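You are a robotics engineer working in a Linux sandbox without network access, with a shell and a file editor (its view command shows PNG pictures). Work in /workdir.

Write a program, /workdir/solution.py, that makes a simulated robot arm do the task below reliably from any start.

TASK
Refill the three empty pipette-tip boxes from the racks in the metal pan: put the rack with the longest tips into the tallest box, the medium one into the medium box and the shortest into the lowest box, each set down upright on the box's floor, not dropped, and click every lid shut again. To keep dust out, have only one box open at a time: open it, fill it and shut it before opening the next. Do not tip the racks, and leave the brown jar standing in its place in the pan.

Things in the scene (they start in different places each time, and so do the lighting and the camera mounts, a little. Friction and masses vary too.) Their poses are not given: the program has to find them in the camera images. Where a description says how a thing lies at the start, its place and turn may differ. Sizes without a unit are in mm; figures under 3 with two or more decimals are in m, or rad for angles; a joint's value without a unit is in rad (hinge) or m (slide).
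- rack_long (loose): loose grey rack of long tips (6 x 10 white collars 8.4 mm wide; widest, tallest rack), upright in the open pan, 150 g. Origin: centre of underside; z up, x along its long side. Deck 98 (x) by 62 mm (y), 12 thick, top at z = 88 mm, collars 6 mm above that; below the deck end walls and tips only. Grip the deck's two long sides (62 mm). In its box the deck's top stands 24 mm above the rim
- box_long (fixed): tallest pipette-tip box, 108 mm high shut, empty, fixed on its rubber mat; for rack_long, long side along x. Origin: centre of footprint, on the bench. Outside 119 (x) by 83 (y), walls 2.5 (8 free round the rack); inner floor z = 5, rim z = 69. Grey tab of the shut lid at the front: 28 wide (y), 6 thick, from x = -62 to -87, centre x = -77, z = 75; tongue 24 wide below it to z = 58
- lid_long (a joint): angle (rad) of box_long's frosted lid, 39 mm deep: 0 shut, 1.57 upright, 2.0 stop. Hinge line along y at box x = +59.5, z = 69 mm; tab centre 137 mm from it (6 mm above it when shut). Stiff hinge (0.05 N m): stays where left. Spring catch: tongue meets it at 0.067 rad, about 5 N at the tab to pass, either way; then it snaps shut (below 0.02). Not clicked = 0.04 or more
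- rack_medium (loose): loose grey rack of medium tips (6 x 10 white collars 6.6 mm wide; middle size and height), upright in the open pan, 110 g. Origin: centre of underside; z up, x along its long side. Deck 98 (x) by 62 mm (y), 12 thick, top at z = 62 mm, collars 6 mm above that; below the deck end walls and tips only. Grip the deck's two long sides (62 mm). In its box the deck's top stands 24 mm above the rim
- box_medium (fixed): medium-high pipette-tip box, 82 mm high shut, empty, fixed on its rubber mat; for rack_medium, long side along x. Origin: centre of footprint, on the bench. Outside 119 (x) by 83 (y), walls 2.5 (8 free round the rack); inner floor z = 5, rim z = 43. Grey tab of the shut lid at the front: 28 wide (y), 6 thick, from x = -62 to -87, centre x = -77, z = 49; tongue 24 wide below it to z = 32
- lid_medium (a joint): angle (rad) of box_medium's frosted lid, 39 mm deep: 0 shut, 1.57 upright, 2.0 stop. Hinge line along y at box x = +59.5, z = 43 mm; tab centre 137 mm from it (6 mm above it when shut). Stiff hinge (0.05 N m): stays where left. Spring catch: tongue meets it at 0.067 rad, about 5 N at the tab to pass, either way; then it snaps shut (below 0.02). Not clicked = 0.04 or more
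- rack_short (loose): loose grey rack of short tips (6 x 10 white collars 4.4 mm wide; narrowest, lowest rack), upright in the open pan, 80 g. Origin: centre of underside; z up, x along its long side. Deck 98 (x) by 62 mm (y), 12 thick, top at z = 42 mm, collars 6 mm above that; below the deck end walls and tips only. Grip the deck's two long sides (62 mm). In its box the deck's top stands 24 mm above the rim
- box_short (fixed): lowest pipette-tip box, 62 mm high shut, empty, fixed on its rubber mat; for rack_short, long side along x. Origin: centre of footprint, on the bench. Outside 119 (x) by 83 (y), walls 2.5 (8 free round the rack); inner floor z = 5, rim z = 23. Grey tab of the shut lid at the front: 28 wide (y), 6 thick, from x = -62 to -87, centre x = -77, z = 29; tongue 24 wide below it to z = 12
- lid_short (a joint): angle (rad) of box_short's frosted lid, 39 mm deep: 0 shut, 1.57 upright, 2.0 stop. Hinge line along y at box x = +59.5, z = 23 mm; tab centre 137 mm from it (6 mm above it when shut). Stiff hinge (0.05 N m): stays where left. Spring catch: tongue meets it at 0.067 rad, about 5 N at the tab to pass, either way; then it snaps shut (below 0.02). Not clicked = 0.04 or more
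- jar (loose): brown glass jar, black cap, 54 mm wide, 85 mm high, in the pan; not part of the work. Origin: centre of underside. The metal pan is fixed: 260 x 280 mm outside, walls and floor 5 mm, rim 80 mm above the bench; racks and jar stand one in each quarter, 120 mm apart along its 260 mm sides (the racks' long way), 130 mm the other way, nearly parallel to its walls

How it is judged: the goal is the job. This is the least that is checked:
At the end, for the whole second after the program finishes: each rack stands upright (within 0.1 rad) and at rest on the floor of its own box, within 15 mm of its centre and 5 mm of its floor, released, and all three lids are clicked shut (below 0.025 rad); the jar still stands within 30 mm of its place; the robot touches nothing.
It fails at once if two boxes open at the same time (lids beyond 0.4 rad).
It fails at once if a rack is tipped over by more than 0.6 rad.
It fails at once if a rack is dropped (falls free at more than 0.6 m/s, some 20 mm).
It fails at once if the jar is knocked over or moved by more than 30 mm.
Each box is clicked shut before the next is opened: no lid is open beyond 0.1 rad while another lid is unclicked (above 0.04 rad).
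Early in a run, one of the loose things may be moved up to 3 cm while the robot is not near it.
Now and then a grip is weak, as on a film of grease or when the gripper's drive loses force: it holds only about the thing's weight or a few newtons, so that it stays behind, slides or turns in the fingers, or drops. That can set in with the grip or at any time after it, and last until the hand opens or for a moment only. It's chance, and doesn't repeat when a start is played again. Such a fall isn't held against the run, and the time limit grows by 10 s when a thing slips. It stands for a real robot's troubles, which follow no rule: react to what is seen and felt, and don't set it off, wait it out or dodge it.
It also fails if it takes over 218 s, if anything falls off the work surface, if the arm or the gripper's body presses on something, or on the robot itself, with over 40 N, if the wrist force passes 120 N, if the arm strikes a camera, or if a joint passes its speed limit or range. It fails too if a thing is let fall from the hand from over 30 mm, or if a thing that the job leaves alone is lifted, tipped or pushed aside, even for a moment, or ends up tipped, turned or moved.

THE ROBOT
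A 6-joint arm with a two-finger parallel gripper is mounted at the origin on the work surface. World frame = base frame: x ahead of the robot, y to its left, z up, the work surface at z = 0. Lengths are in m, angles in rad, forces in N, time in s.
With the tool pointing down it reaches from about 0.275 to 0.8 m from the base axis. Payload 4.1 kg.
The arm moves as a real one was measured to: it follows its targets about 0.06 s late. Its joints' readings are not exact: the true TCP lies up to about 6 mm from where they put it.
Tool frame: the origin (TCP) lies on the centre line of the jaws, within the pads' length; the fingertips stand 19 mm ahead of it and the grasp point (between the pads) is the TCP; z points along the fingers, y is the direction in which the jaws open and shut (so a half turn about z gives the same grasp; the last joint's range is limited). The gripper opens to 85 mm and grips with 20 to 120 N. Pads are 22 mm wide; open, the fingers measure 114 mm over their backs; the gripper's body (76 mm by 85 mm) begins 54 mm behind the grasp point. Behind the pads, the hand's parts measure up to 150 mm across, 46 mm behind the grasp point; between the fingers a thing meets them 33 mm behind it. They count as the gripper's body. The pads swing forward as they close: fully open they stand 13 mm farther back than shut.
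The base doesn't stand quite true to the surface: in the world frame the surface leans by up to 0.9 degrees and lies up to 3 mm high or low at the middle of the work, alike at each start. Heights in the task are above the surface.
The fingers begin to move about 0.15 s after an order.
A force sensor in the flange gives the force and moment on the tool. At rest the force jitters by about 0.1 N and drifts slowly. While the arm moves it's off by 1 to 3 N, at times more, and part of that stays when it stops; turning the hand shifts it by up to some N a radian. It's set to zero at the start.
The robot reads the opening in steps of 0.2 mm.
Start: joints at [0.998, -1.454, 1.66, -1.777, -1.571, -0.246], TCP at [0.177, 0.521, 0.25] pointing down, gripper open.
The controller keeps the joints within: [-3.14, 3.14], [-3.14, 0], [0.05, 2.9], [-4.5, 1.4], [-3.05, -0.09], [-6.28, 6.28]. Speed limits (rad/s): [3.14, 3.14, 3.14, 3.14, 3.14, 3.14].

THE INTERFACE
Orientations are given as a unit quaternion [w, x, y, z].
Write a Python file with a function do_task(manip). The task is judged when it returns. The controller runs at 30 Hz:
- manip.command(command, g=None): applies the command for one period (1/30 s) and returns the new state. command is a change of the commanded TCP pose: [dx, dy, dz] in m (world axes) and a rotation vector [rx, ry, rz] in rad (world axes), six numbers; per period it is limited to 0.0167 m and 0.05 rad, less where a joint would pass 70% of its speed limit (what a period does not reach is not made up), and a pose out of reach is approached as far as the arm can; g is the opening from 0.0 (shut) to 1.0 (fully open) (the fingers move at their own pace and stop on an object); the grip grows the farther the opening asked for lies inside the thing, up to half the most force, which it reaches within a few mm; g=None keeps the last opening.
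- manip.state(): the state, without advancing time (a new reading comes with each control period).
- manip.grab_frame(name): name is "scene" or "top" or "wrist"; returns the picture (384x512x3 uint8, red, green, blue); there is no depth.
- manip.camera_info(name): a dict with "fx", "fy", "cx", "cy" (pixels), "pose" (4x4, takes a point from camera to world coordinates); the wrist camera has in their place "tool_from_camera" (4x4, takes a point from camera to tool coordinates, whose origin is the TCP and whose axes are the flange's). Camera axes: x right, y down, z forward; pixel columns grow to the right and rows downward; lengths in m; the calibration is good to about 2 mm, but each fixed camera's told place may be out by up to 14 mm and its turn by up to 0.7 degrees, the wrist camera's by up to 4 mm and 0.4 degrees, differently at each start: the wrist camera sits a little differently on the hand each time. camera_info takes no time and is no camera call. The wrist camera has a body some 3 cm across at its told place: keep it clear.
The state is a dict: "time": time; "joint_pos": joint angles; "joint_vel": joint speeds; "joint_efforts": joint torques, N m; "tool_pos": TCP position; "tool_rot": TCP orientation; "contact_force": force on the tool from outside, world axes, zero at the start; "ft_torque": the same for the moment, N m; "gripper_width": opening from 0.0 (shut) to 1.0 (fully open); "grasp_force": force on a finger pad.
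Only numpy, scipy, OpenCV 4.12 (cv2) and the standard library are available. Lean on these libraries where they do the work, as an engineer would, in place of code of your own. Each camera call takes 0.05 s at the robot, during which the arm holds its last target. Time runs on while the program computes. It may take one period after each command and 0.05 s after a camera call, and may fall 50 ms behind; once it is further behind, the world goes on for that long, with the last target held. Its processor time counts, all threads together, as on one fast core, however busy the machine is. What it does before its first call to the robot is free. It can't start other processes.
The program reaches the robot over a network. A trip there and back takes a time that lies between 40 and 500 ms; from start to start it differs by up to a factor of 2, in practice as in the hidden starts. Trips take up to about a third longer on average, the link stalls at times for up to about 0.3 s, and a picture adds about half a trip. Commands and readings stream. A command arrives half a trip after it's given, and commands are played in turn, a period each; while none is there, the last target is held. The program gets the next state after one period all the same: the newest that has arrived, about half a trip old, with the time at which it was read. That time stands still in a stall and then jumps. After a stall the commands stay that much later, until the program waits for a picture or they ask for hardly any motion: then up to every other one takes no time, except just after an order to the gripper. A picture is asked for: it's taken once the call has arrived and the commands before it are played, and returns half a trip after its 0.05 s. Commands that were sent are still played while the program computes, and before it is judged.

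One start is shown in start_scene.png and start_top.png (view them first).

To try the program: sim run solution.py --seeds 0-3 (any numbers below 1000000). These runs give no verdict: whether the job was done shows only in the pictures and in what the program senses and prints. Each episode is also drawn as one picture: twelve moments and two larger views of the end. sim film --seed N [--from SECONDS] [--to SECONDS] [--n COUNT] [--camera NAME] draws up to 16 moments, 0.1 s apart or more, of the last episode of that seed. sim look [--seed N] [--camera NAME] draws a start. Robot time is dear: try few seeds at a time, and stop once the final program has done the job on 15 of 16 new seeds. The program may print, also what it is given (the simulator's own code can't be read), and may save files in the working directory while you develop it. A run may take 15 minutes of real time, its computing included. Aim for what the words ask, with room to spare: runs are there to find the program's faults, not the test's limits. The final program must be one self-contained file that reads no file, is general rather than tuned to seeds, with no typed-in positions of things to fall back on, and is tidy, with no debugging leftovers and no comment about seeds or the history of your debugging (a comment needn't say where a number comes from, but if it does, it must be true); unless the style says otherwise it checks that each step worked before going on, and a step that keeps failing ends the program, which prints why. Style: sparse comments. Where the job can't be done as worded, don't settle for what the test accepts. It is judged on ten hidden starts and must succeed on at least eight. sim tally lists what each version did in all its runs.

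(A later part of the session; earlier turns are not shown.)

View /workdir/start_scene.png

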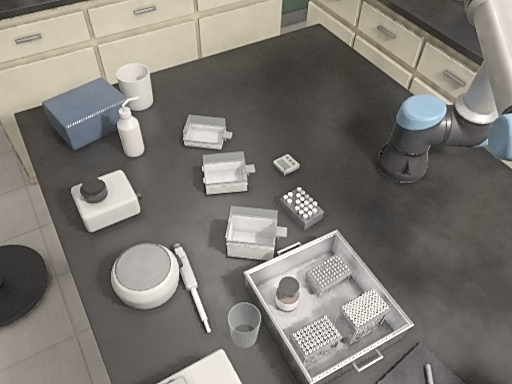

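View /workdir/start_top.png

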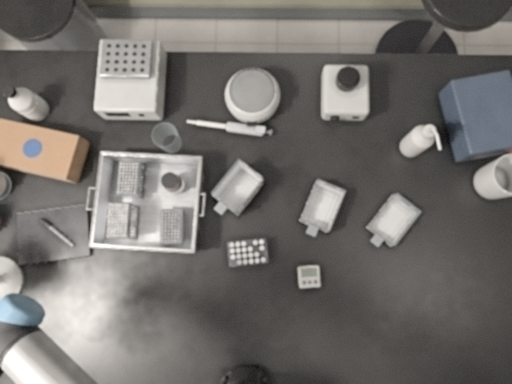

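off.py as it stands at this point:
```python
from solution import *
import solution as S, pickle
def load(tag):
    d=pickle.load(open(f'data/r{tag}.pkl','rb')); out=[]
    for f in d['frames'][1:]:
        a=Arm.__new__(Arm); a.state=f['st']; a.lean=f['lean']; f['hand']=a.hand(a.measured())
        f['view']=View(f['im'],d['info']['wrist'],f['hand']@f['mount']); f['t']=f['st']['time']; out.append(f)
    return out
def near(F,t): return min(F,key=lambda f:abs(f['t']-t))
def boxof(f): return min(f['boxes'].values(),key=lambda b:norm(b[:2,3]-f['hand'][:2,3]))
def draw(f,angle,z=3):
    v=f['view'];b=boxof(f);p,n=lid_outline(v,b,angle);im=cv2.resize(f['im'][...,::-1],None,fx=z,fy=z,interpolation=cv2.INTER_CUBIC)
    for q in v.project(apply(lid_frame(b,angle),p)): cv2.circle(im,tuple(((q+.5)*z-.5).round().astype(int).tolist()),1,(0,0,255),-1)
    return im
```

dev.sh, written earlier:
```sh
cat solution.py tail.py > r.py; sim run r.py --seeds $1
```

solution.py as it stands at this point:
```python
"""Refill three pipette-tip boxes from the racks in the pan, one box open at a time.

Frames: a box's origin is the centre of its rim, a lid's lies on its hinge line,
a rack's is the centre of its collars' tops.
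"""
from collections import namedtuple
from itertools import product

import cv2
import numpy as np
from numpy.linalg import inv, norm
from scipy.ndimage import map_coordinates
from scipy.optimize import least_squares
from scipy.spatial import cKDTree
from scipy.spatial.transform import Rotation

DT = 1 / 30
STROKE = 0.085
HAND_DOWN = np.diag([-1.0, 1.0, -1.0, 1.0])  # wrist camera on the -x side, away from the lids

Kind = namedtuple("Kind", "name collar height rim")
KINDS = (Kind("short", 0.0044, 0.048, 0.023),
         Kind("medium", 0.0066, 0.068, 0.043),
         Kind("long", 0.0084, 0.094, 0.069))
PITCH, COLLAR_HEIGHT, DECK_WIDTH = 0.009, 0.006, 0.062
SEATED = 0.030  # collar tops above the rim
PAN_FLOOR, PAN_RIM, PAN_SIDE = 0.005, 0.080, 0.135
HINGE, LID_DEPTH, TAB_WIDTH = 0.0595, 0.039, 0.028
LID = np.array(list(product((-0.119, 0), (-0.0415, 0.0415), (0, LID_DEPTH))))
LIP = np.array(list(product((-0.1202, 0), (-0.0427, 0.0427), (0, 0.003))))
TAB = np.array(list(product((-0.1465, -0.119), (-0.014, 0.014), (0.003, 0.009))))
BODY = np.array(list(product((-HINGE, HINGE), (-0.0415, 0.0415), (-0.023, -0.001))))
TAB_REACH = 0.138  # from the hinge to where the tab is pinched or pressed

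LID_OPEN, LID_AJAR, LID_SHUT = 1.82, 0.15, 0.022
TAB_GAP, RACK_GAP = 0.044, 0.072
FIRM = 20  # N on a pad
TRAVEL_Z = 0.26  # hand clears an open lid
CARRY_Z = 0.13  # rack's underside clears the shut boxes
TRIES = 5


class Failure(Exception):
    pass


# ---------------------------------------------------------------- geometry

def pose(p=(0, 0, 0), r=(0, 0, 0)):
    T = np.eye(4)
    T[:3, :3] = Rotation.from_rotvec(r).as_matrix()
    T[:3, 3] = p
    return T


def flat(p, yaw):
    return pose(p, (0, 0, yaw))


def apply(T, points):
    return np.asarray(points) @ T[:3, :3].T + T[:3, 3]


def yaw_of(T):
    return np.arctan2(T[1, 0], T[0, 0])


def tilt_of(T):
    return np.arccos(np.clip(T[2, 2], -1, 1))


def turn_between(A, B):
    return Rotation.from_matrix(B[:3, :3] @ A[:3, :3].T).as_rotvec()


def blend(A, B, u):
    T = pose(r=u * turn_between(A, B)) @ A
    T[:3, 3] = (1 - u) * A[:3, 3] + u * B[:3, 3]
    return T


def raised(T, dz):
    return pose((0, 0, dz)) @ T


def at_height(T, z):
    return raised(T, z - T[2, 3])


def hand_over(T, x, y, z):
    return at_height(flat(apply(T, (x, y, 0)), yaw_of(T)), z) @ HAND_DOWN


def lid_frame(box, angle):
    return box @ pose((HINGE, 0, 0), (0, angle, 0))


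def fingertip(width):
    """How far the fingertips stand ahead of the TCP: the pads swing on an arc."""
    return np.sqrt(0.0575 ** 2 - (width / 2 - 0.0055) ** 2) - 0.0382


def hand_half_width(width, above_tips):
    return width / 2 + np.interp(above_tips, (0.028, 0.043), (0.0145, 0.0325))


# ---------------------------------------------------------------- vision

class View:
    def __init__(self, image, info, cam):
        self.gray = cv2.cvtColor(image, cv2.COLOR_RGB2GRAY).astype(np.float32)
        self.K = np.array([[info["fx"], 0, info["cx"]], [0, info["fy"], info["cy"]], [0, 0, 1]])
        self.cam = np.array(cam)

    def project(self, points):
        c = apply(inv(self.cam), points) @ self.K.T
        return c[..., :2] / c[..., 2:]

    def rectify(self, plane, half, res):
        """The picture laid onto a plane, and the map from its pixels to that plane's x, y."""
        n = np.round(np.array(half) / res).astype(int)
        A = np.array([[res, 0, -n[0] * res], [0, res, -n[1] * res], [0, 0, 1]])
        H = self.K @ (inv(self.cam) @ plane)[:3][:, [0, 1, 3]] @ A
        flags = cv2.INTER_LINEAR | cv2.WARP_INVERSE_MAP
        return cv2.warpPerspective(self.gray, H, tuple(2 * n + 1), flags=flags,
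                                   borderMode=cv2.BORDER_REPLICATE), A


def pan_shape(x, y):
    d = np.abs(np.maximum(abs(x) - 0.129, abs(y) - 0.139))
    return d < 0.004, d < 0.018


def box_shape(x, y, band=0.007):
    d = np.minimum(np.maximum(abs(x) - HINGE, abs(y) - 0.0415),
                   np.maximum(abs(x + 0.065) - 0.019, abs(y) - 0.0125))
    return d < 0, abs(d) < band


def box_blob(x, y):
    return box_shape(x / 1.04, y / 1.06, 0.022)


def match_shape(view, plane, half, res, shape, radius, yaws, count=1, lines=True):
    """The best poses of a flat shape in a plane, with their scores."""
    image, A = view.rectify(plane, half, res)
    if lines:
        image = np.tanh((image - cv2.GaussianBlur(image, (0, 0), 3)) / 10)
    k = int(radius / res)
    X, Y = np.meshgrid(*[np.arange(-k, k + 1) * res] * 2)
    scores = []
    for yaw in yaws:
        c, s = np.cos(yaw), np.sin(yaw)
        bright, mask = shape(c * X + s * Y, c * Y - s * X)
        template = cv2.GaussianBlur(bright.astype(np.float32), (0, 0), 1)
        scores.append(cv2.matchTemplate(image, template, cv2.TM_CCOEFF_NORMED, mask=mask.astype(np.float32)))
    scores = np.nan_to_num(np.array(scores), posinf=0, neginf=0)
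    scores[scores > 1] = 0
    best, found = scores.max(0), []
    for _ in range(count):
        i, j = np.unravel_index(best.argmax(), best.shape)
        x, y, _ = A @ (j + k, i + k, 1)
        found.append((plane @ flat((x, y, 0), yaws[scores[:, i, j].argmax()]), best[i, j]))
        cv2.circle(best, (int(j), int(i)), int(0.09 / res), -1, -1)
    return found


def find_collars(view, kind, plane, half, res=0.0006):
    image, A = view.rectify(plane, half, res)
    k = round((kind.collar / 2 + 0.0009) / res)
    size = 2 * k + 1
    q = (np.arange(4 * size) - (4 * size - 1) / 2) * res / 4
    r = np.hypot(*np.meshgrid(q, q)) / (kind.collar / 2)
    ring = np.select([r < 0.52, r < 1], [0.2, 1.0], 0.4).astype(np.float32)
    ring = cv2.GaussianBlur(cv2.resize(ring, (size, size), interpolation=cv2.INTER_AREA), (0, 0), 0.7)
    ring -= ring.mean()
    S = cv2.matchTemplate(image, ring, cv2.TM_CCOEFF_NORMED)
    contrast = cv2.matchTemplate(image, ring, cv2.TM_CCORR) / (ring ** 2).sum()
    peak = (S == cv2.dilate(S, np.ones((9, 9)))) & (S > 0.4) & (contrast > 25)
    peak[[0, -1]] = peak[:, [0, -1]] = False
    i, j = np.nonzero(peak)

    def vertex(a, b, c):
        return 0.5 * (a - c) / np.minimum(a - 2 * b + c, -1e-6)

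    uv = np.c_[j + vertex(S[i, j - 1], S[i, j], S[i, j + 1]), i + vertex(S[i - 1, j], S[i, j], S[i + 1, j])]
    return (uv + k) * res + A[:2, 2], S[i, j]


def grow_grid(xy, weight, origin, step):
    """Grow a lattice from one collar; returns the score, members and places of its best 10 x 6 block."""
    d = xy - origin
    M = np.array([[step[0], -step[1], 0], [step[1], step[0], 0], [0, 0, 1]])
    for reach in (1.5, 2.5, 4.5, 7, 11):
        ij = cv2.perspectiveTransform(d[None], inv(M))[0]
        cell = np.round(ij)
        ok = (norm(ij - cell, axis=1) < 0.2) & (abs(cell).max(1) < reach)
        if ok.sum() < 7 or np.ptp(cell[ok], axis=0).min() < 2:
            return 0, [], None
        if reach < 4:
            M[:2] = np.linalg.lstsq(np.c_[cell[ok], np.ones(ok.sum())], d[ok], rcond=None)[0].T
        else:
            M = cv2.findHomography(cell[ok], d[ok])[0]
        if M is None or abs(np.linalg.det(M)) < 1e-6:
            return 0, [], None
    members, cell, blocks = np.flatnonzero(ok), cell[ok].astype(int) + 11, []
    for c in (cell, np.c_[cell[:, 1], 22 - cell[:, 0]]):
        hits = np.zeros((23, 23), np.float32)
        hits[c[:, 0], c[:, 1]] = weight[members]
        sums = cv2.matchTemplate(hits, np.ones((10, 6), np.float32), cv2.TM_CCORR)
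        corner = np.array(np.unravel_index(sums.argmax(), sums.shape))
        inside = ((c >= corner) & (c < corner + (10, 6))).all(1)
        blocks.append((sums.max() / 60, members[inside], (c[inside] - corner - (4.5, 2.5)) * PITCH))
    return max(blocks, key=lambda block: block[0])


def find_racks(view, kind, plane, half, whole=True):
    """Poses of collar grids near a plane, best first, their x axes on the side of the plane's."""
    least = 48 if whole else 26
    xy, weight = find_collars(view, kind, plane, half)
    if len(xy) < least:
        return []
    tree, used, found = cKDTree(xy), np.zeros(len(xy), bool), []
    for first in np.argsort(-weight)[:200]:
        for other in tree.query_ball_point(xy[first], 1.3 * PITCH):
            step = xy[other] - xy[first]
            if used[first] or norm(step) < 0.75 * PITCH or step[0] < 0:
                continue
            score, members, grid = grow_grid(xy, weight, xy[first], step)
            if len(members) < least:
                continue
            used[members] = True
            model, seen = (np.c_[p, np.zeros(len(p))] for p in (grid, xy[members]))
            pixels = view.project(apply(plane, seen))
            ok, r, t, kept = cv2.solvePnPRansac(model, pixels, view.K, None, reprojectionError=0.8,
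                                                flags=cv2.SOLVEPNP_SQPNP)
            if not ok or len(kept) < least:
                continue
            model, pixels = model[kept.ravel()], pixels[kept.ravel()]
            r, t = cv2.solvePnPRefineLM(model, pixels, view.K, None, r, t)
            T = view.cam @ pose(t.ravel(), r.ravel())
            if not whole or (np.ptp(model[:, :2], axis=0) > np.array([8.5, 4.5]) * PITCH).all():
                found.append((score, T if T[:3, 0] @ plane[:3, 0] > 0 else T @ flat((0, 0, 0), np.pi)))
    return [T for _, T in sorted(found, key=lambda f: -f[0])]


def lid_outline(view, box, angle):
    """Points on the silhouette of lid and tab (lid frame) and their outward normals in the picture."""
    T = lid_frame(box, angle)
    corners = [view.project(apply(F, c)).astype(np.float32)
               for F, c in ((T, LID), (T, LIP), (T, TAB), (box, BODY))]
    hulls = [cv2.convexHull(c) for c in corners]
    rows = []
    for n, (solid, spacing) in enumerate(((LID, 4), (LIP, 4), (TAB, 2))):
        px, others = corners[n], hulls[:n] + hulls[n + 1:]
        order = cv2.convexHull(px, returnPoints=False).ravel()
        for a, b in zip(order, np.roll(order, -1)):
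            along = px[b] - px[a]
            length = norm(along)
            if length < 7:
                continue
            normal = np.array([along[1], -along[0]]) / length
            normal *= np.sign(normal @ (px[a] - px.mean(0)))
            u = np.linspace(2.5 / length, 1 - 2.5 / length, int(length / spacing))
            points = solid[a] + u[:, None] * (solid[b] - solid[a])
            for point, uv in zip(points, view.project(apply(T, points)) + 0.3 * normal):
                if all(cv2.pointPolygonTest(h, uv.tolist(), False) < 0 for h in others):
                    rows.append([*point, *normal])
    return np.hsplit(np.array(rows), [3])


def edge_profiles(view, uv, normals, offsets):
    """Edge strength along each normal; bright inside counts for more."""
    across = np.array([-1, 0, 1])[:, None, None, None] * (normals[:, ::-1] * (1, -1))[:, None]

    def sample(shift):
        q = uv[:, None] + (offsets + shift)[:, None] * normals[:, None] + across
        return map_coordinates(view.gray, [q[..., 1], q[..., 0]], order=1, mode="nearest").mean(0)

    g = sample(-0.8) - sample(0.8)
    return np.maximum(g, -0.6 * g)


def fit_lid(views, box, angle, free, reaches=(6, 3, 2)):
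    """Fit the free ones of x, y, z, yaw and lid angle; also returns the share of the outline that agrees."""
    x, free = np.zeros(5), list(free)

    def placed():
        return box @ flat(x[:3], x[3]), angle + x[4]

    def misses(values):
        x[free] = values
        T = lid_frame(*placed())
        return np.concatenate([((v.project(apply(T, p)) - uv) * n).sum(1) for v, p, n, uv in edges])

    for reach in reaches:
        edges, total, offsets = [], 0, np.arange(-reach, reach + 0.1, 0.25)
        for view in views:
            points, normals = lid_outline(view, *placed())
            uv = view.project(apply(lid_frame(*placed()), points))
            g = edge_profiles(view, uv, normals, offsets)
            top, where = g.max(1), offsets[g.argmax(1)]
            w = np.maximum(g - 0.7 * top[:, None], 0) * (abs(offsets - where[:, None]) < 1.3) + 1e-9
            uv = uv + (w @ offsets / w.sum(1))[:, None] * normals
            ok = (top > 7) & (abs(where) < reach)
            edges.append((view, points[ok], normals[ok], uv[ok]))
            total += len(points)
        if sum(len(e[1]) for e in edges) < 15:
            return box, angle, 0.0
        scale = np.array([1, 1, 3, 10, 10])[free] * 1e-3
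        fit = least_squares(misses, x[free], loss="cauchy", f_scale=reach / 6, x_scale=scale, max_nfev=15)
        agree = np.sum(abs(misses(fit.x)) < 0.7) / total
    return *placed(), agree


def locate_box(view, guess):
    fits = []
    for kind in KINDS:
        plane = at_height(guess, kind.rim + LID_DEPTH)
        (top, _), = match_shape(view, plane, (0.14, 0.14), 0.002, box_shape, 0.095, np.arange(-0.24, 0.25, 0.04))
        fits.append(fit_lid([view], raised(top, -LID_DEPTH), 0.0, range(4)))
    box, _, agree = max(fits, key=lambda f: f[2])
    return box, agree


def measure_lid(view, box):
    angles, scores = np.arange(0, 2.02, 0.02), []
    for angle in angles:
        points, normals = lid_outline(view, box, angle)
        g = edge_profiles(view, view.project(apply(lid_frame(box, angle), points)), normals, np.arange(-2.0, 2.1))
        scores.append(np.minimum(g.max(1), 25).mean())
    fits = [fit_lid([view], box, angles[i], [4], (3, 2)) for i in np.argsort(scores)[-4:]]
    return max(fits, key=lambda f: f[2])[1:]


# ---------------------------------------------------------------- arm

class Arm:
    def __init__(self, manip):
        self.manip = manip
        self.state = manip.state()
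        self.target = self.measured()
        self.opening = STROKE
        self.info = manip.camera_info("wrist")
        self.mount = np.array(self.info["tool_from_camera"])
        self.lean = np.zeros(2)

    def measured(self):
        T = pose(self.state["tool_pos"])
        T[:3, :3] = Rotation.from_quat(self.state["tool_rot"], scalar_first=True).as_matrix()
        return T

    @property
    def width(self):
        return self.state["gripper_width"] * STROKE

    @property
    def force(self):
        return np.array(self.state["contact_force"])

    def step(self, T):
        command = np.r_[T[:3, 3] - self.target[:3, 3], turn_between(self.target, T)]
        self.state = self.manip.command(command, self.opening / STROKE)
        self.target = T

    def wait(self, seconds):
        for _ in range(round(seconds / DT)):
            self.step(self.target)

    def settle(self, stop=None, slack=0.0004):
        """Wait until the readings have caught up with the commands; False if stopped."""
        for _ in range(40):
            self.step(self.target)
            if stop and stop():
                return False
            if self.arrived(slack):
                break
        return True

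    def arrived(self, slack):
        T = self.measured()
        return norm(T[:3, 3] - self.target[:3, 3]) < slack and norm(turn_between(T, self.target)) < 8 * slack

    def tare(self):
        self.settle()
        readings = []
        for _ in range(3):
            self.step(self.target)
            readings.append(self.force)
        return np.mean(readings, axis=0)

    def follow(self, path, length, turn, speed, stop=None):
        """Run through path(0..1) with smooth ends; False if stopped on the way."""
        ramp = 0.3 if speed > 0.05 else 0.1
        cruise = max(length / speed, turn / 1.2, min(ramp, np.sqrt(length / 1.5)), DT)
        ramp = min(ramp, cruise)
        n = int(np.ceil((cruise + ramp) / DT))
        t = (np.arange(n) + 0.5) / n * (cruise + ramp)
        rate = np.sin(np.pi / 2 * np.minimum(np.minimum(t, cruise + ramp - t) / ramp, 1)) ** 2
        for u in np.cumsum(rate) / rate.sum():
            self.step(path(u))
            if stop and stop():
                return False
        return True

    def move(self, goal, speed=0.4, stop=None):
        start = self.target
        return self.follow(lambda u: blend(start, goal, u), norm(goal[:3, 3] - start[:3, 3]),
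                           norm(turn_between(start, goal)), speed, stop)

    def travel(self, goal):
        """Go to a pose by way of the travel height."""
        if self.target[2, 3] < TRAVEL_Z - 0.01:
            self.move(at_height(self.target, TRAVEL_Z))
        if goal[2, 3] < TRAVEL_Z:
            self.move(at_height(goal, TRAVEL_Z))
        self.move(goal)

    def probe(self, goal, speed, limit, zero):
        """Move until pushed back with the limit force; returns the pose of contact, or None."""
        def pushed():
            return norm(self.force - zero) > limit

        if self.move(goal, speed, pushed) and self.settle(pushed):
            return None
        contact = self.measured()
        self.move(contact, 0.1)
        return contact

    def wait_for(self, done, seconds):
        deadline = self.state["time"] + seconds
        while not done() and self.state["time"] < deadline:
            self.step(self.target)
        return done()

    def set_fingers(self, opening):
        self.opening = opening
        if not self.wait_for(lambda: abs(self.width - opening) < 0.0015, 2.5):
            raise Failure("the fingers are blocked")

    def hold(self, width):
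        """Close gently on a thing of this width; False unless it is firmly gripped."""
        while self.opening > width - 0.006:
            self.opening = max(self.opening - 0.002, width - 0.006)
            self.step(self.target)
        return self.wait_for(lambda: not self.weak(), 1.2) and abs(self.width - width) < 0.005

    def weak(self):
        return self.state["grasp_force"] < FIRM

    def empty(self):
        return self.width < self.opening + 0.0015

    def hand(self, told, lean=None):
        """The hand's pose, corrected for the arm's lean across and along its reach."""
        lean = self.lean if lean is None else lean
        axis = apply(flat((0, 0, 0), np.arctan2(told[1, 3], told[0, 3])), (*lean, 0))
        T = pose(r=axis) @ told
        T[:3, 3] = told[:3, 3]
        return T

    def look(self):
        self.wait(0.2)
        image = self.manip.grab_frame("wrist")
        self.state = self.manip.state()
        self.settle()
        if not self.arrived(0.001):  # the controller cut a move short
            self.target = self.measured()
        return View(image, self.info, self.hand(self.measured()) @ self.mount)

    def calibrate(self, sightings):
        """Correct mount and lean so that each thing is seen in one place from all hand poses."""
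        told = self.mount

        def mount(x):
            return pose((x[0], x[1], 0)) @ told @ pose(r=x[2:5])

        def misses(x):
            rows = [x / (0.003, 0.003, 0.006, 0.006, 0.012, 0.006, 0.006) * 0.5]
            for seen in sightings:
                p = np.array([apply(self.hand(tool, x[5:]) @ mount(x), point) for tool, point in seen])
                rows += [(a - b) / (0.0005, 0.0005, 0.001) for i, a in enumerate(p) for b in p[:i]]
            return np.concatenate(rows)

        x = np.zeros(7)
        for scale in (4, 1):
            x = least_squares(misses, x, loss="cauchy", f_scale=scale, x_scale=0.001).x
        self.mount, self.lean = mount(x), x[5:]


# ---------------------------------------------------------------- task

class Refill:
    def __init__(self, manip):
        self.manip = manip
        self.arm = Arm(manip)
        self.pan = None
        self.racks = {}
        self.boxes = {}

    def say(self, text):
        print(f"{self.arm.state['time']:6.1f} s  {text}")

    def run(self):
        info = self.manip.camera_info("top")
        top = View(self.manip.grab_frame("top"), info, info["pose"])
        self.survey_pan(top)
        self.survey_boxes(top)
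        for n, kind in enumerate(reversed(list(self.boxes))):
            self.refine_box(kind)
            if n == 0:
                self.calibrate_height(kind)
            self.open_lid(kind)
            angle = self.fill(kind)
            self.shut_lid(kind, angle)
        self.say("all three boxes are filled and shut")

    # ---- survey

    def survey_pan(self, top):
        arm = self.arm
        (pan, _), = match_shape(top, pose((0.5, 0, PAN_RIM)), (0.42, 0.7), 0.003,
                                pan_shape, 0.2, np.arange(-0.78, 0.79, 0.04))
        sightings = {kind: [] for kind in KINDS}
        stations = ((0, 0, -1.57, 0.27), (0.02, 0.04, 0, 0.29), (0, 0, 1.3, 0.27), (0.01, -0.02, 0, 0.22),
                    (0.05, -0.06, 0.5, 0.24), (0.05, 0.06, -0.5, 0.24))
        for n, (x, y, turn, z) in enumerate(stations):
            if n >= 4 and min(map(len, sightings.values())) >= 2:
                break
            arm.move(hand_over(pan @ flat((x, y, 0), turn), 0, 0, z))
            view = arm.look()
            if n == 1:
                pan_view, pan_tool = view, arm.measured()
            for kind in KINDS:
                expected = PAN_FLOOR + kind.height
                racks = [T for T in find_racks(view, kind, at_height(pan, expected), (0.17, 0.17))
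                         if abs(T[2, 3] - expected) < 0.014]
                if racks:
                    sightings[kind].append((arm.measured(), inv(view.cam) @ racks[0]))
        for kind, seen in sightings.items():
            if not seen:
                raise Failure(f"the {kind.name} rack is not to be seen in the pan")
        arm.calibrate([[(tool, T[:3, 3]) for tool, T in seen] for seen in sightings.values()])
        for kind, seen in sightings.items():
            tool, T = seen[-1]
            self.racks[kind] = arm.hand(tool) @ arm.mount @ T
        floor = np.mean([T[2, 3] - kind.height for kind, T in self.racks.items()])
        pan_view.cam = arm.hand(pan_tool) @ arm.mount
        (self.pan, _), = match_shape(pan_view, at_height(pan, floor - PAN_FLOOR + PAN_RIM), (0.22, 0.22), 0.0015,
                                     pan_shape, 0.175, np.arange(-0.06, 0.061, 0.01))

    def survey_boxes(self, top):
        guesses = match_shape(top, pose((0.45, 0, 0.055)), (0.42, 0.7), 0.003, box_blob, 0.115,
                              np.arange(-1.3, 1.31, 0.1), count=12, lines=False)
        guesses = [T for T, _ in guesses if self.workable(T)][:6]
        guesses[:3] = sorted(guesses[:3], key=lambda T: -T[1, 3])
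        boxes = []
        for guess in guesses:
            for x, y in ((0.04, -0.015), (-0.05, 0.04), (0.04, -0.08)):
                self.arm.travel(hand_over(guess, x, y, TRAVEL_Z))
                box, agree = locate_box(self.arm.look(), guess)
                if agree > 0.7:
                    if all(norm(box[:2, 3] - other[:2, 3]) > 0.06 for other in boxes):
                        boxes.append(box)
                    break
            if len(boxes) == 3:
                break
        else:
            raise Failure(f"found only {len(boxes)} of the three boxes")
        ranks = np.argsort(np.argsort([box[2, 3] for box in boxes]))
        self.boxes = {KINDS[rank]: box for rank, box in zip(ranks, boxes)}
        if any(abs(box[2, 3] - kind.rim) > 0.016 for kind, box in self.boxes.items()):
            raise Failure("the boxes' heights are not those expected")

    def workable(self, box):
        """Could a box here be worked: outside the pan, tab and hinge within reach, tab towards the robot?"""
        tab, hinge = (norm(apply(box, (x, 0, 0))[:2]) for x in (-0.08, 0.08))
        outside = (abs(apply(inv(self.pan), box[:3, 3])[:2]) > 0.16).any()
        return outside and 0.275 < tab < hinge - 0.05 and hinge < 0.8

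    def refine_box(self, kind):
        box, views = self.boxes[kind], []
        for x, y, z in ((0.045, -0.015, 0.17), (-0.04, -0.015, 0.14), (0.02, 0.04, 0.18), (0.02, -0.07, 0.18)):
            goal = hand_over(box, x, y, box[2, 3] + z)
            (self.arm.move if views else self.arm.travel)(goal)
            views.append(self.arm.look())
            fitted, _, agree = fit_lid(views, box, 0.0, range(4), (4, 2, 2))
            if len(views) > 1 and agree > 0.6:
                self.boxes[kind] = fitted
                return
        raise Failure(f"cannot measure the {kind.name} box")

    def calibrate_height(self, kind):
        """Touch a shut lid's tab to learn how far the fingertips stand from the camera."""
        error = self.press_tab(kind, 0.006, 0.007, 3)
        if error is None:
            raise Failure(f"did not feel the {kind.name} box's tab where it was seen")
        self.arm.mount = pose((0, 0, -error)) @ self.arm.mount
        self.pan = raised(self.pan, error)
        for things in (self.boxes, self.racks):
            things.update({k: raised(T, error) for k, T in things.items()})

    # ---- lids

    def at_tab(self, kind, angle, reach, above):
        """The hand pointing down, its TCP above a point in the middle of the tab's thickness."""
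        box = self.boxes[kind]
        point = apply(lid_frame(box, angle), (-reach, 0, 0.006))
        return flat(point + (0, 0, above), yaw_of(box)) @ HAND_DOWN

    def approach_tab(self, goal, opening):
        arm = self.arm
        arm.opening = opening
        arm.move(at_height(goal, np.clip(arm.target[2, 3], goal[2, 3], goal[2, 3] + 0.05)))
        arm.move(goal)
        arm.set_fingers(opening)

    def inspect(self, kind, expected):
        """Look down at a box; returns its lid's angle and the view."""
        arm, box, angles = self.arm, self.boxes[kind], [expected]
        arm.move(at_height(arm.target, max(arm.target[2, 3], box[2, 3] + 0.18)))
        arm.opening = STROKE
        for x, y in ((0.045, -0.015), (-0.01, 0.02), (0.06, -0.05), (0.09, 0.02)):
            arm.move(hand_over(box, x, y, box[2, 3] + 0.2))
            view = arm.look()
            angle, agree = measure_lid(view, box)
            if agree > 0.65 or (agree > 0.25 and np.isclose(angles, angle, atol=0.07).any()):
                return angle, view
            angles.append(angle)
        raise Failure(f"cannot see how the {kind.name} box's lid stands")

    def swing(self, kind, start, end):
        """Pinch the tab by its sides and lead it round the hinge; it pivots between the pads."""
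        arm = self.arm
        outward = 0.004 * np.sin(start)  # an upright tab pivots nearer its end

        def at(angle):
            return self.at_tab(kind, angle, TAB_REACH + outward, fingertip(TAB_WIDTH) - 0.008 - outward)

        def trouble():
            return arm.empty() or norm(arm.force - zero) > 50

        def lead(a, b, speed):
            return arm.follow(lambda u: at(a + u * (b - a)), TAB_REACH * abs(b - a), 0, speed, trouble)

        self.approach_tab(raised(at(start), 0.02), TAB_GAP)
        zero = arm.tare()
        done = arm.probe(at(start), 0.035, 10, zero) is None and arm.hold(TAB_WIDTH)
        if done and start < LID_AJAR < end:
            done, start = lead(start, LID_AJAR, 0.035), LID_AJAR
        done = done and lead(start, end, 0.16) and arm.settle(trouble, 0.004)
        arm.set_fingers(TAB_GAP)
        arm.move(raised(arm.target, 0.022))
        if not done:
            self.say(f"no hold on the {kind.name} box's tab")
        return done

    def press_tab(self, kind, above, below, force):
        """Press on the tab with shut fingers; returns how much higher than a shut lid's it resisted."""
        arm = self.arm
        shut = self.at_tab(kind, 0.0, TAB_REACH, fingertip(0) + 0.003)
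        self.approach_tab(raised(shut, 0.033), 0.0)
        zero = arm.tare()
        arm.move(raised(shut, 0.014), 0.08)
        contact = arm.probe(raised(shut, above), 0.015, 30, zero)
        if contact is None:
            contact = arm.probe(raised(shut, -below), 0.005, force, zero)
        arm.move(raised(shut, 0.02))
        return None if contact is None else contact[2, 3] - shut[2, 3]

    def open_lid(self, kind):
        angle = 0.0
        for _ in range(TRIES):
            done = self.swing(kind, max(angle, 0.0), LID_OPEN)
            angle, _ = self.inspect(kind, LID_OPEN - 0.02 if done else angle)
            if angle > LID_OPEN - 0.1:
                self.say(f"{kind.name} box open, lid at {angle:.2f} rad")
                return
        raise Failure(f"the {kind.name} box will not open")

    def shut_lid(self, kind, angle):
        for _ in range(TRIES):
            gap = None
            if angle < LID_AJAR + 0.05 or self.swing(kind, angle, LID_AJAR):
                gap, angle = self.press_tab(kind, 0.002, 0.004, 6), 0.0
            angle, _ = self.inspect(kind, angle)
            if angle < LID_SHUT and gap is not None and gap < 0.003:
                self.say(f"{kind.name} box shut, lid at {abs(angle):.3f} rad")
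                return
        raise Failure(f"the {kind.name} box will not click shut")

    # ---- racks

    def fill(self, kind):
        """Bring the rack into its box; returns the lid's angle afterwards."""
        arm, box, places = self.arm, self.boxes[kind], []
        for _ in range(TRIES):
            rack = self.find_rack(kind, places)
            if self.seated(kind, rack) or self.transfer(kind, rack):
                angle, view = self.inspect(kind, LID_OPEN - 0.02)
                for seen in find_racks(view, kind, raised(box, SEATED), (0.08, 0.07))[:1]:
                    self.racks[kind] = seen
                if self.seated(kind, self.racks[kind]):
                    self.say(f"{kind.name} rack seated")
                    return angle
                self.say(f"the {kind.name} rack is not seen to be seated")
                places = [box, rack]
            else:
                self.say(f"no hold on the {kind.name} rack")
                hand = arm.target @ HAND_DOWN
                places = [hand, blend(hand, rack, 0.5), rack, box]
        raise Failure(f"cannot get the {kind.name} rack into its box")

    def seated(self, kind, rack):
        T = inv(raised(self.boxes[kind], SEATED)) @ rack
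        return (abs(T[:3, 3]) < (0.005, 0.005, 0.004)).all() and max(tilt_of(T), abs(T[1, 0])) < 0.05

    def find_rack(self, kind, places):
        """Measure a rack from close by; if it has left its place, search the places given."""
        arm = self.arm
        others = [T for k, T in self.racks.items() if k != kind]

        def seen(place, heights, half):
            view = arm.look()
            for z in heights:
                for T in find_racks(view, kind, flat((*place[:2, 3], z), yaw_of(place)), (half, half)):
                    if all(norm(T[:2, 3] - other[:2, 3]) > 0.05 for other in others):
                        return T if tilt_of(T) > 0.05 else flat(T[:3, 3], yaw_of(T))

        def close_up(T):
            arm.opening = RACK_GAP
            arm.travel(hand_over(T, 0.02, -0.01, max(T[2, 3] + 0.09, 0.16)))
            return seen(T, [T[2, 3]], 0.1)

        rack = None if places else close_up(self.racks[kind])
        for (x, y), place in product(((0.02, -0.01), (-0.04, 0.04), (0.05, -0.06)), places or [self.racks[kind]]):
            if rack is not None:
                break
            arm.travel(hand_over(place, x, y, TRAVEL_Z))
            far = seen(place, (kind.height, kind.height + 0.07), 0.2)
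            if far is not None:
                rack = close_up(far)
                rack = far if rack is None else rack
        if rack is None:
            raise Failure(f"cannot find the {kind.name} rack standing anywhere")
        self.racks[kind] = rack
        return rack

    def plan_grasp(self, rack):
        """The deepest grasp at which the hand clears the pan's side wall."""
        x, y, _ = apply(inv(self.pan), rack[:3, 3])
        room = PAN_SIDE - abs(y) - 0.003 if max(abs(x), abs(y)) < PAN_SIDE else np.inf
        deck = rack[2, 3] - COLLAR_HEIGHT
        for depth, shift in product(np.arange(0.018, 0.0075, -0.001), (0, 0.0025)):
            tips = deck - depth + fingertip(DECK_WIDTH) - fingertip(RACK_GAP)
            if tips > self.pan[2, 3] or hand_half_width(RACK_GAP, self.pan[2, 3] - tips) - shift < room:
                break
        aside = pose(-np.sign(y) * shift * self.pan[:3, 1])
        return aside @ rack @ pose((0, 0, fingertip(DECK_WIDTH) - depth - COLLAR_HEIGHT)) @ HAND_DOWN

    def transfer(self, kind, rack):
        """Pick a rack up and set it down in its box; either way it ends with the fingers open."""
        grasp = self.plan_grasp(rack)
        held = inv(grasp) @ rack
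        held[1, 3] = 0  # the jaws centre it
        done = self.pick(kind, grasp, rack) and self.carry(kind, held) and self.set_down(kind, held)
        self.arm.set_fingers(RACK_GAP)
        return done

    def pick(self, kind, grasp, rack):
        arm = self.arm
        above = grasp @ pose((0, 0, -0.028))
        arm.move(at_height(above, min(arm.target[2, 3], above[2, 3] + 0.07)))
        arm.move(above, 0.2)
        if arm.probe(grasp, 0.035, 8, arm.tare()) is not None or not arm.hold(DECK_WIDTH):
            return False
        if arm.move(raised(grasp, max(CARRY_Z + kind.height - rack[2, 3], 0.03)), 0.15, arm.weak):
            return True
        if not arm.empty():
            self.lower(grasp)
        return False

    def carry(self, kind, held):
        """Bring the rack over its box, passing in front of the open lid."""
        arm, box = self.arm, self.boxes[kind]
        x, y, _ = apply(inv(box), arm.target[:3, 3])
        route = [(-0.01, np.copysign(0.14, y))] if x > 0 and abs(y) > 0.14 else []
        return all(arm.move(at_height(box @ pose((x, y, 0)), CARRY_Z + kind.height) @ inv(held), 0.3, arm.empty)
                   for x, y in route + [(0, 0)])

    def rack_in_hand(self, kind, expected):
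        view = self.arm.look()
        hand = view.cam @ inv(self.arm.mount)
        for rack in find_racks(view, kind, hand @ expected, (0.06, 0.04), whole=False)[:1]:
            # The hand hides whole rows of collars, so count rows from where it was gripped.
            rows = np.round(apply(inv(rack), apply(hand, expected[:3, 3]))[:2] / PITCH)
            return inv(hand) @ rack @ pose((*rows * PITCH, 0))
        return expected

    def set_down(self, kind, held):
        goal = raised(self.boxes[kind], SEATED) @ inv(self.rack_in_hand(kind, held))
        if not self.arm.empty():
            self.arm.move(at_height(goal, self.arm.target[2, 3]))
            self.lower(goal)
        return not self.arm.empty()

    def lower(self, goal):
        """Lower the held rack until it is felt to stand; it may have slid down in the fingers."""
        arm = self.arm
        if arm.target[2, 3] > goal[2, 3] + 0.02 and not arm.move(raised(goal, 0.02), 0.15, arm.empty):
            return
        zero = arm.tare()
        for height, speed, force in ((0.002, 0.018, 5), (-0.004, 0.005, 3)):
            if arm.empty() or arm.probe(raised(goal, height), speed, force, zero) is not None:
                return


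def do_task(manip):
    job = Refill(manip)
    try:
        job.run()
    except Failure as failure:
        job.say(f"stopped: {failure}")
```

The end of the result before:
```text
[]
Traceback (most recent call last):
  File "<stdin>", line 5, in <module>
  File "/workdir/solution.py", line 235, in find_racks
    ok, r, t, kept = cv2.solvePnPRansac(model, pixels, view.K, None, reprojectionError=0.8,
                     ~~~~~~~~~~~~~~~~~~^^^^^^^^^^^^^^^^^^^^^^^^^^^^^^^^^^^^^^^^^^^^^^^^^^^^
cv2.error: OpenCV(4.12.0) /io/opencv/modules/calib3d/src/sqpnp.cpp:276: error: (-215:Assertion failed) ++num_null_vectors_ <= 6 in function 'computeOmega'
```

```bash
cd /workdir; python3 - <<'E'
s=open('solution.py').read()
i=s.index("            ok, r, t, kept ="); j=s.index("            T = view.cam @ pose(t.ravel()")
s=s[:i]+'''            kept = cv2.findHomography(grid * 1000, pixels, cv2.RANSAC, 0.8)[1].ravel() > 0
            if kept.sum() < least:
                continue
            model, pixels = model[kept], pixels[kept]
            _, r, t = cv2.solvePnP(model, pixels, view.K, None)
'''+s[j:]
s=s.replace("""            if not whole or (np.ptp(model[:, :2], axis=0) > np.array([8.5, 4.5]) * PITCH).all():
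""","""            complete = (np.ptp(model[:, :2], axis=0) > np.array([8.5, 4.5]) * PITCH).all()
            if np.std(view.project(apply(T, model)) - pixels) < 0.5 and (complete or not whole):
""")
open('solution.py','w').write(s)
E
python3 - <<'E'
from off import *
F=load(218)
for t,k in ((41.5,0),(44.5,0),(90.8,2),(93.5,2),(145.8,1),(147.4,1)):
    f=near(F,t);pl=f['hand']@HAND_DOWN@pose((0,0,.0107))
    print([(inv(pl)@T)[:3,2:].T.round(4).tolist() for T in find_racks(f['view'],KINDS[k],pl,(.06,.04),False)])
for t in (3,5,7,9):
    f=near(F,t);print([[T[:3,3].round(4).tolist() for T in find_racks(f['view'],k,pose((.47,.25,k.height+.005)),(.17,.17))] for k in KINDS])
E
```

```text
[[[0.0065, -0.0076, 1.0], [-0.009, -0.0003, -0.0006]]]
[[[0.0066, -0.0089, 0.9999], [-0.009, -0.0003, -0.0008]]]
[[[0.0061, -0.0051, 1.0], [-0.009, -0.0003, -0.001]], [[0.0035, -0.0043, 1.0], [-0.0043, -0.0049, -0.0014]]]
[[[0.007, -0.0057, 1.0], [-0.009, -0.0002, -0.0011]], [[-0.0005, -0.0041, 1.0], [-0.0042, 0.0042, -0.0016]]]
[[[0.0038, -0.0069, 1.0], [-0.0089, -0.0003, -0.0009]]]
[[[0.0046, -0.0077, 1.0], [-0.0089, -0.0003, -0.001]]]
[[[0.5303, 0.1836, 0.0559], [0.4106, 0.1784, 0.0758]], [[0.4093, 0.177, 0.078]], [[0.4077, 0.3086, 0.1046], [0.4113, 0.304, 0.1013], [0.4098, 0.1778, 0.0794]]]
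[[[0.5312, 0.183, 0.0571]], [[0.4099, 0.1763, 0.0775]], [[0.4081, 0.308, 0.104], [0.4036, 0.3126, 0.1029], [0.41, 0.1765, 0.0779]]]
[[[0.5308, 0.1836, 0.0577]], [[0.4097, 0.1767, 0.0769]], [[0.4078, 0.3082, 0.1042], [0.4033, 0.3131, 0.1033], [0.4098, 0.1767, 0.0785]]]
[[[0.5306, 0.1835, 0.0567]], [[0.4093, 0.1768, 0.0771]], [[0.4075, 0.3085, 0.1036]]]
```

```bash
cd /workdir; python3 - <<'E'
s=open('solution.py').read()
i=s.index("def find_racks("); j=s.index("def lid_outline")
s=s[:i]+'''def grid_pose(view, grid, pixels, whole):
    kept = cv2.findHomography(grid * 1000, pixels, cv2.RANSAC, 0.8)[1].ravel() > 0
    if kept.sum() < (48 if whole else 24):
        return None
    if whole and (np.ptp(grid[kept], axis=0) < np.array([8.5, 4.5]) * PITCH).any():
        return None
    model = np.c_[grid[kept], np.zeros(kept.sum())]
    _, r, t = cv2.solvePnP(model, pixels[kept], view.K, None)
    T = view.cam @ pose(t.ravel(), r.ravel())
    return T if np.std(view.project(apply(T, model)) - pixels[kept]) < 0.5 else None


def find_racks(view, kind, plane, half, whole=True):
    """Poses of collar grids near a plane, best first, their x axes on the side of the plane's."""
    xy, weight = find_collars(view, kind, plane, half)
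    tree, used, grids = cKDTree(xy), np.zeros(len(xy), bool), []
    for first in np.argsort(-weight)[:200]:
        for other in tree.query_ball_point(xy[first], 1.3 * PITCH):
            step = xy[other] - xy[first]
            if used[first] or norm(step) < 0.75 * PITCH or step[0] < 0:
                continue
            score, members, grid = grow_grid(xy, weight, xy[first], step)
            if len(members) >= 24:
                used[members] = True
                grids.append((score, xy[members], grid))
    grids.sort(key=lambda g: -g[0])
    racks = []
    for n, (_, seen, grid) in enumerate(grids):
        # The gaps between wide collars make a second, fainter grid on the same rack.
        if any(norm(seen.mean(0) - better.mean(0)) < 0.035 for _, better, _ in grids[:n]):
            continue
        T = grid_pose(view, grid, view.project(apply(plane, np.c_[seen, np.zeros(len(seen))])), whole)
        if T is not None:
            racks.append(T if T[:3, 0] @ plane[:3, 0] > 0 else T @ flat((0, 0, 0), np.pi))
    return racks


'''+s[j:]
open('solution.py','w').write(s)
E
python3 - <<'E'
from off import *
F=load(218)
for t,k in ((41.5,0),(90.8,2),(32.1,0)):
    f=near(F,t);pl=f['hand']@HAND_DOWN@pose((0,0,.0107))
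    print([(inv(pl)@T)[:3,2:].T.round(4).tolist() for T in find_racks(f['view'],KINDS[k],pl,(.06,.04),False)])
f['view'].gray*=0; print(find_racks(f['view'],KINDS[k],pl,(.06,.04),False))
for t in (3,5):
    f=near(F,t);print([[T[:3,3].round(4).tolist() for T in find_racks(f['view'],k,pose((.47,.25,k.height+.005)),(.17,.17))] for k in KINDS])
E
bash dev.sh 12-15 | sed 's/np.float64//g'
```

```text
[[[0.0065, -0.0076, 1.0], [-0.009, -0.0003, -0.0006]]]
[[[0.0061, -0.0051, 1.0], [-0.009, -0.0003, -0.001]]]
[]
[]
[[[0.5303, 0.1836, 0.0559], [0.4106, 0.1784, 0.0758]], [[0.4093, 0.177, 0.078]], [[0.4077, 0.3086, 0.1046], [0.4098, 0.1778, 0.0794]]]
[[[0.5312, 0.183, 0.0571]], [[0.4099, 0.1763, 0.0775]], [[0.4081, 0.308, 0.104], [0.41, 0.1765, 0.0779]]]
seed 12: ran (125.53 s, 3.1 s of it while the program computed)
  peaks (forces smoothed over 0.04 s; joint_speed as a share of its limit): {'wrist_N': 32.51, 'joint_speed': 0.39}
  printed:
             8.6 survey_pan (([0.0, 1.6, 0.5], [0.01, 0.001, 0.0]), array([-0.0003, -0.0029]), [([62.8, 68.7, -26.7], [-0.01, 0.008, 0.007]), ([-61.7, -68.3, -7.2], [0.004, 0.001, 0.001]), ([59.1, -60.4, 18.8], [-0.065, 0.005, 0.004])])
            11.2 locate_box (([620.4, -66.4, 26.6], [-0.594, 0.0, 0.0]), (1.0))
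            12.6 locate_box (([547.2, -211.6, 45.7], [-0.587, 0.0, 0.0]), (1.0))
            14.0 locate_box (([468.4, -384.9, 70.3], [-0.343, 0.0, 0.0]), (1.0))
            21.0 press_tab -3.0
            27.6 measure_lid [1.788 0.776]
      27.6 s  long box open, lid at 1.79 rad
            30.5 find_rack ([580.2, 169.2, 100.7], [-0.174, 0.0, 0.0])
            30.5 plan_grasp ([0.0, 0.0, -10.7], ([59.3, -60.4, 19.1], [-0.064, 0.0, 0.0]))
            37.3 rack_in_hand ([-0.1, -0.1, -1.3], [-0.002, 0.005, 0.003])
            42.8 measure_lid [1.788 0.765]
      42.8 s  long rack seated
            51.6 press_tab -0.1
            53.4 measure_lid [0.001 1.   ]
      53.4 s  long box shut, lid at 0.001 rad
            63.3 measure_lid [1.784 0.741]
      63.3 s  medium box open, lid at 1.78 rad
            66.0 find_rack ([458.9, 174.8, 74.4], [-0.107, 0.0, 0.0])
            66.0 plan_grasp ([0.0, 0.0, -10.7], ([-61.8, -68.2, -7.1], [0.003, 0.0, 0.0]))
            72.2 rack_in_hand ([0.2, -0.1, -1.0], [-0.001, 0.002, 0.004])
            78.1 measure_lid [1.786 0.729]
      78.1 s  medium rack seated
            86.7 press_tab -0.4
            88.5 measure_lid [-0.  1.]
      88.5 s  medium box shut, lid at 0.000 rad
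            98.5 measure_lid [1.788 0.718]
      98.5 s  short box open, lid at 1.79 rad
           101.3 find_rack ([598.1, 297.4, 55.0], [-0.12, 0.0, 0.0])
           101.3 plan_grasp ([0.0, -2.5, -2.7], ([63.0, 69.0, -26.6], [-0.01, 0.0, 0.0]))
           107.3 rack_in_hand ([-0.1, -0.1, -1.0], [-0.007, 0.005, 0.004])
           113.5 measure_lid [1.789 0.729]
     113.5 s  short rack seated
           122.1 press_tab -0.2
           123.9 measure_lid [0.001 1.   ]
     123.9 s  short box shut, lid at 0.001 rad
     123.9 s  all three boxes are filled and shut
    peakF [(33, 22), (111, 33)]
    tag 218
seed 13: ran (124.61 s, 3.02 s of it while the program computed)
  peaks (forces smoothed over 0.04 s; joint_speed as a share of its limit): {'wrist_N': 29.27, 'joint_speed': 0.4}
  printed:
             8.3 survey_pan (([-1.4, 0.1, 0.0], [0.007, -0.005, -0.003]), array([ 0.0004, -0.0036]), [([-64.3, 63.5, -26.2], [-0.017, -0.002, 0.016]), ([58.8, -70.5, -7.9], [0.048, 0.003, 0.006]), ([62.4, 69.5, 19.1], [-0.081, 0.007, 0.009])])
            10.8 locate_box (([561.4, 9.6, 26.4], [-0.475, 0.0, 0.0]), (1.0))
            12.4 locate_box (([541.5, -254.7, 70.5], [-0.324, 0.0, 0.0]), (1.0))
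            14.0 locate_box (([424.5, -440.7, 44.4], [-0.622, 0.0, 0.0]), (1.0))
            21.0 press_tab -3.0
            28.1 measure_lid [1.785 0.953]
      28.1 s  medium box open, lid at 1.79 rad
            31.4 find_rack ([549.7, 180.3, 73.8], [-0.022, 0.0, 0.0])
            31.4 plan_grasp ([0.0, 0.0, -10.7], ([58.8, -70.8, -8.1], [0.048, 0.0, 0.0]))
            38.1 rack_in_hand ([0.3, 0.0, -0.9], [-0.002, 0.002, 0.004])
            43.7 measure_lid [1.785 0.965]
      43.7 s  medium rack seated
            52.2 press_tab -0.1
            53.9 measure_lid [0.007 0.973]
      53.9 s  medium box shut, lid at 0.007 rad
            63.8 measure_lid [1.791 0.753]
      63.8 s  long box open, lid at 1.79 rad
            66.7 find_rack ([563.5, 319.9, 101.4], [-0.152, 0.0, 0.0])
            66.7 plan_grasp ([0.0, 0.0, -10.7], ([62.8, 69.4, 19.4], [-0.082, 0.0, 0.0]))
            73.2 rack_in_hand ([0.0, 0.1, -1.1], [-0.001, 0.007, 0.003])
            78.5 measure_lid [1.792 0.718]
      78.5 s  long rack seated
            86.6 press_tab 0.4
            88.3 measure_lid [0.004 1.   ]
      88.3 s  long box shut, lid at 0.004 rad
            98.8 measure_lid [1.79  0.871]
      98.8 s  short box open, lid at 1.79 rad
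           101.5 find_rack ([436.7, 323.2, 55.2], [-0.087, 0.0, 0.0])
           101.5 plan_grasp ([0.0, -2.5, -10.7], ([-64.0, 63.9, -26.7], [-0.017, 0.0, 0.0]))
           107.2 rack_in_hand ([0.1, 0.0, -0.9], [-0.007, 0.006, 0.002])
           112.9 measure_lid [1.791 0.941]
     112.9 s  short rack seated
           121.3 press_tab 0.5
           123.0 measure_lid [0.002 1.   ]
     123.0 s  short box shut, lid at 0.002 rad
     123.0 s  all three boxes are filled and shut
    peakF [(24, 21), (69, 22), (95, 21), (111, 31)]
    tag 218
seed 14: ran (135.72 s, 3.03 s of it while the program computed)
  peaks (forces smoothed over 0.04 s; joint_speed as a share of its limit): {'wrist_N': 30.8, 'joint_speed': 0.39}
  printed:
             8.6 survey_pan (([-1.3, -1.1, -0.4], [0.01, 0.002, 0.0]), array([-0.0004, -0.0026]), [([-58.0, -64.7, -27.4], [0.003, -0.001, 0.006]), ([58.4, -63.2, -7.2], [-0.069, 0.007, 0.003]), ([-57.9, 67.2, 19.6], [0.036, 0.003, 0.013])])
            11.2 locate_box (([589.6, -34.2, 45.1], [-0.652, 0.0, 0.0]), (1.0))
            12.7 locate_box (([523.1, -257.7, 22.6], [-0.404, 0.0, 0.0]), (0.96))
            14.1 locate_box (([437.2, -375.4, 68.7], [-0.652, 0.0, 0.0]), (0.93))
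            21.1 press_tab -1.0
            28.0 measure_lid [1.793 0.776]
      28.0 s  long box open, lid at 1.79 rad
            31.2 find_rack ([395.6, 296.9, 102.4], [0.036, 0.0, 0.0])
            31.2 plan_grasp ([0.0, 0.0, -10.7], ([-57.7, 67.4, 20.1], [0.036, 0.0, 0.0]))
            38.4 rack_in_hand ([0.1, -0.1, -1.2], [-0.001, 0.007, 0.005])
            43.8 measure_lid [1.793 0.753]
      43.8 s  long rack seated
            52.5 press_tab -0.0
            54.3 measure_lid [-0.     0.944]
      54.3 s  long box shut, lid at 0.000 rad
            64.2 measure_lid [1.784 0.706]
      64.2 s  short box open, lid at 1.78 rad
            67.2 find_rack ([395.5, 165.0, 55.2], [0.002, 0.0, 0.0])
            67.2 plan_grasp ([0.0, 2.5, -10.7], ([-57.8, -64.5, -27.2], [0.002, 0.0, 0.0]))
      74.0 s  no hold on the short rack
            76.7 find_rack ([395.5, 167.1, 55.0], [-0.007, 0.0, 0.0])
            76.7 plan_grasp ([-0.0, 0.0, -10.7], ([-57.8, -62.4, -27.4], [-0.007, 0.0, 0.0]))
            83.1 rack_in_hand ([0.2, -0.3, -0.9], [-0.004, 0.007, 0.007])
            88.8 measure_lid [1.787 0.671]
      88.8 s  short rack seated
            97.6 press_tab -0.3
            99.4 measure_lid [-0.006  1.   ]
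      99.4 s  short box shut, lid at 0.006 rad
           110.0 measure_lid [1.787 0.847]
     110.0 s  medium box open, lid at 1.79 rad
           112.3 find_rack ([512.0, 166.0, 74.8], [-0.068, 0.0, 0.0])
           112.3 plan_grasp ([0.0, 0.0, -10.7], ([58.7, -63.5, -7.6], [-0.068, 0.0, 0.0]))
           118.0 rack_in_hand ([0.3, -0.2, -0.8], [-0.003, 0.007, 0.005])
           123.6 measure_lid [1.789 0.859]
     123.6 s  medium rack seated
           132.3 press_tab -0.4
           134.1 measure_lid [-0.002  1.   ]
     134.1 s  medium box shut, lid at 0.002 rad
     134.1 s  all three boxes are filled and shut
    weak [70.3, 70.4, 70.5, 70.6, 70.8, 70.8, 71.0, 71.0, 71.2, 71.2, 71.3, 71.4, 71.5, 71.6, 71.7, 71.8, 71.9, 72.0, 72.1, 72.2, 72.3, 72.4, 72.5, 72.7, 72.8, 72.8, 72.9, 73.0, 73.2, 73.2, 73.3, 73.4, 73.5]
    peakF [(21, 32), (70, 28), (80, 20), (87, 23), (98, 21)]
    tag 218
seed 15: ran (15.87 s, 1.7 s of it while the program computed)
  peaks (forces smoothed over 0.04 s; joint_speed as a share of its limit): {'wrist_N': 4.54, 'joint_speed': 0.39}
  printed:
             8.9 survey_pan (([3.4, 1.7, 0.6], [0.01, 0.001, 0.006]), array([-0.0001, -0.0031]), [([-59.2, 69.9, -26.3], [0.066, 0.001, 0.007]), ([59.8, -68.1, -7.4], [0.058, 0.002, 0.003]), ([-58.5, -69.7, 18.8], [-0.021, 0.002, 0.004])])
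            11.4 locate_box (([549.8, -26.9, 45.9], [-0.39, 0.0, 0.0]), (1.0))
            12.9 locate_box (([518.2, -187.4, 70.4], [-0.396, 0.0, 0.0]), (0.91))
    Traceback (most recent call last):
      File "/workdir/r.py", line 859, in do_task
        try: job.run()
             ~~~~~~~^^
      File "/workdir/r.py", line 515, in run
        self.survey_boxes(top)
        ~~~~~~~~~~~~~~~~~^^^^^
      File "/workdir/r.py", line 568, in survey_boxes
        box, agree = locate_box(self.arm.look(), guess)
                     ~~~~~~~~~~^^^^^^^^^^^^^^^^^^^^^^^^
      File "/workdir/r.py", line 845, in g
        r=f(*a,**k); print('      %6.1f'%SPY.job.arm.state['time'],name,fmt(r,a)); return r
      File "/workdir/r.py", line 328, in locate_box
        fits.append(fit_lid([view], raised(top, -LID_DEPTH), 0.0, range(4)))
                    ~~~~~~~^^^^^^^^^^^^^^^^^^^^^^^^^^^^^^^^^^^^^^^^^^^^^^^^
      File "/workdir/r.py", line 307, in fit_lid
        uv = view.project(apply(lid_frame(*placed()), points))
                          ~~~~~^^^^^^^^^^^^^^^^^^^^^^^^^^^^^^
      File "/workdir/r.py", line 61, in apply
        return np.asarray(points) @ T[:3, :3].T + T[:3, 3]
               ~~~~~~~~~~~~~~~~~~~^~~~~~~~~~~~~
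    ValueError: matmul: Input operand 1 has a mismatch in its core dimension 0, with gufunc signature (n?,k),(k,m?)->(n?,m?) (size 3 is different from 0)
    
    peakF []
    tag 218
seed 12 drawn, picture: /workdir/pics/film_9_12.png
seed 13 drawn, picture: /workdir/pics/film_9_13.png
seed 14 drawn, picture: /workdir/pics/film_9_14.png
seed 15 drawn, picture: /workdir/pics/film_9_15.png
4 run
```

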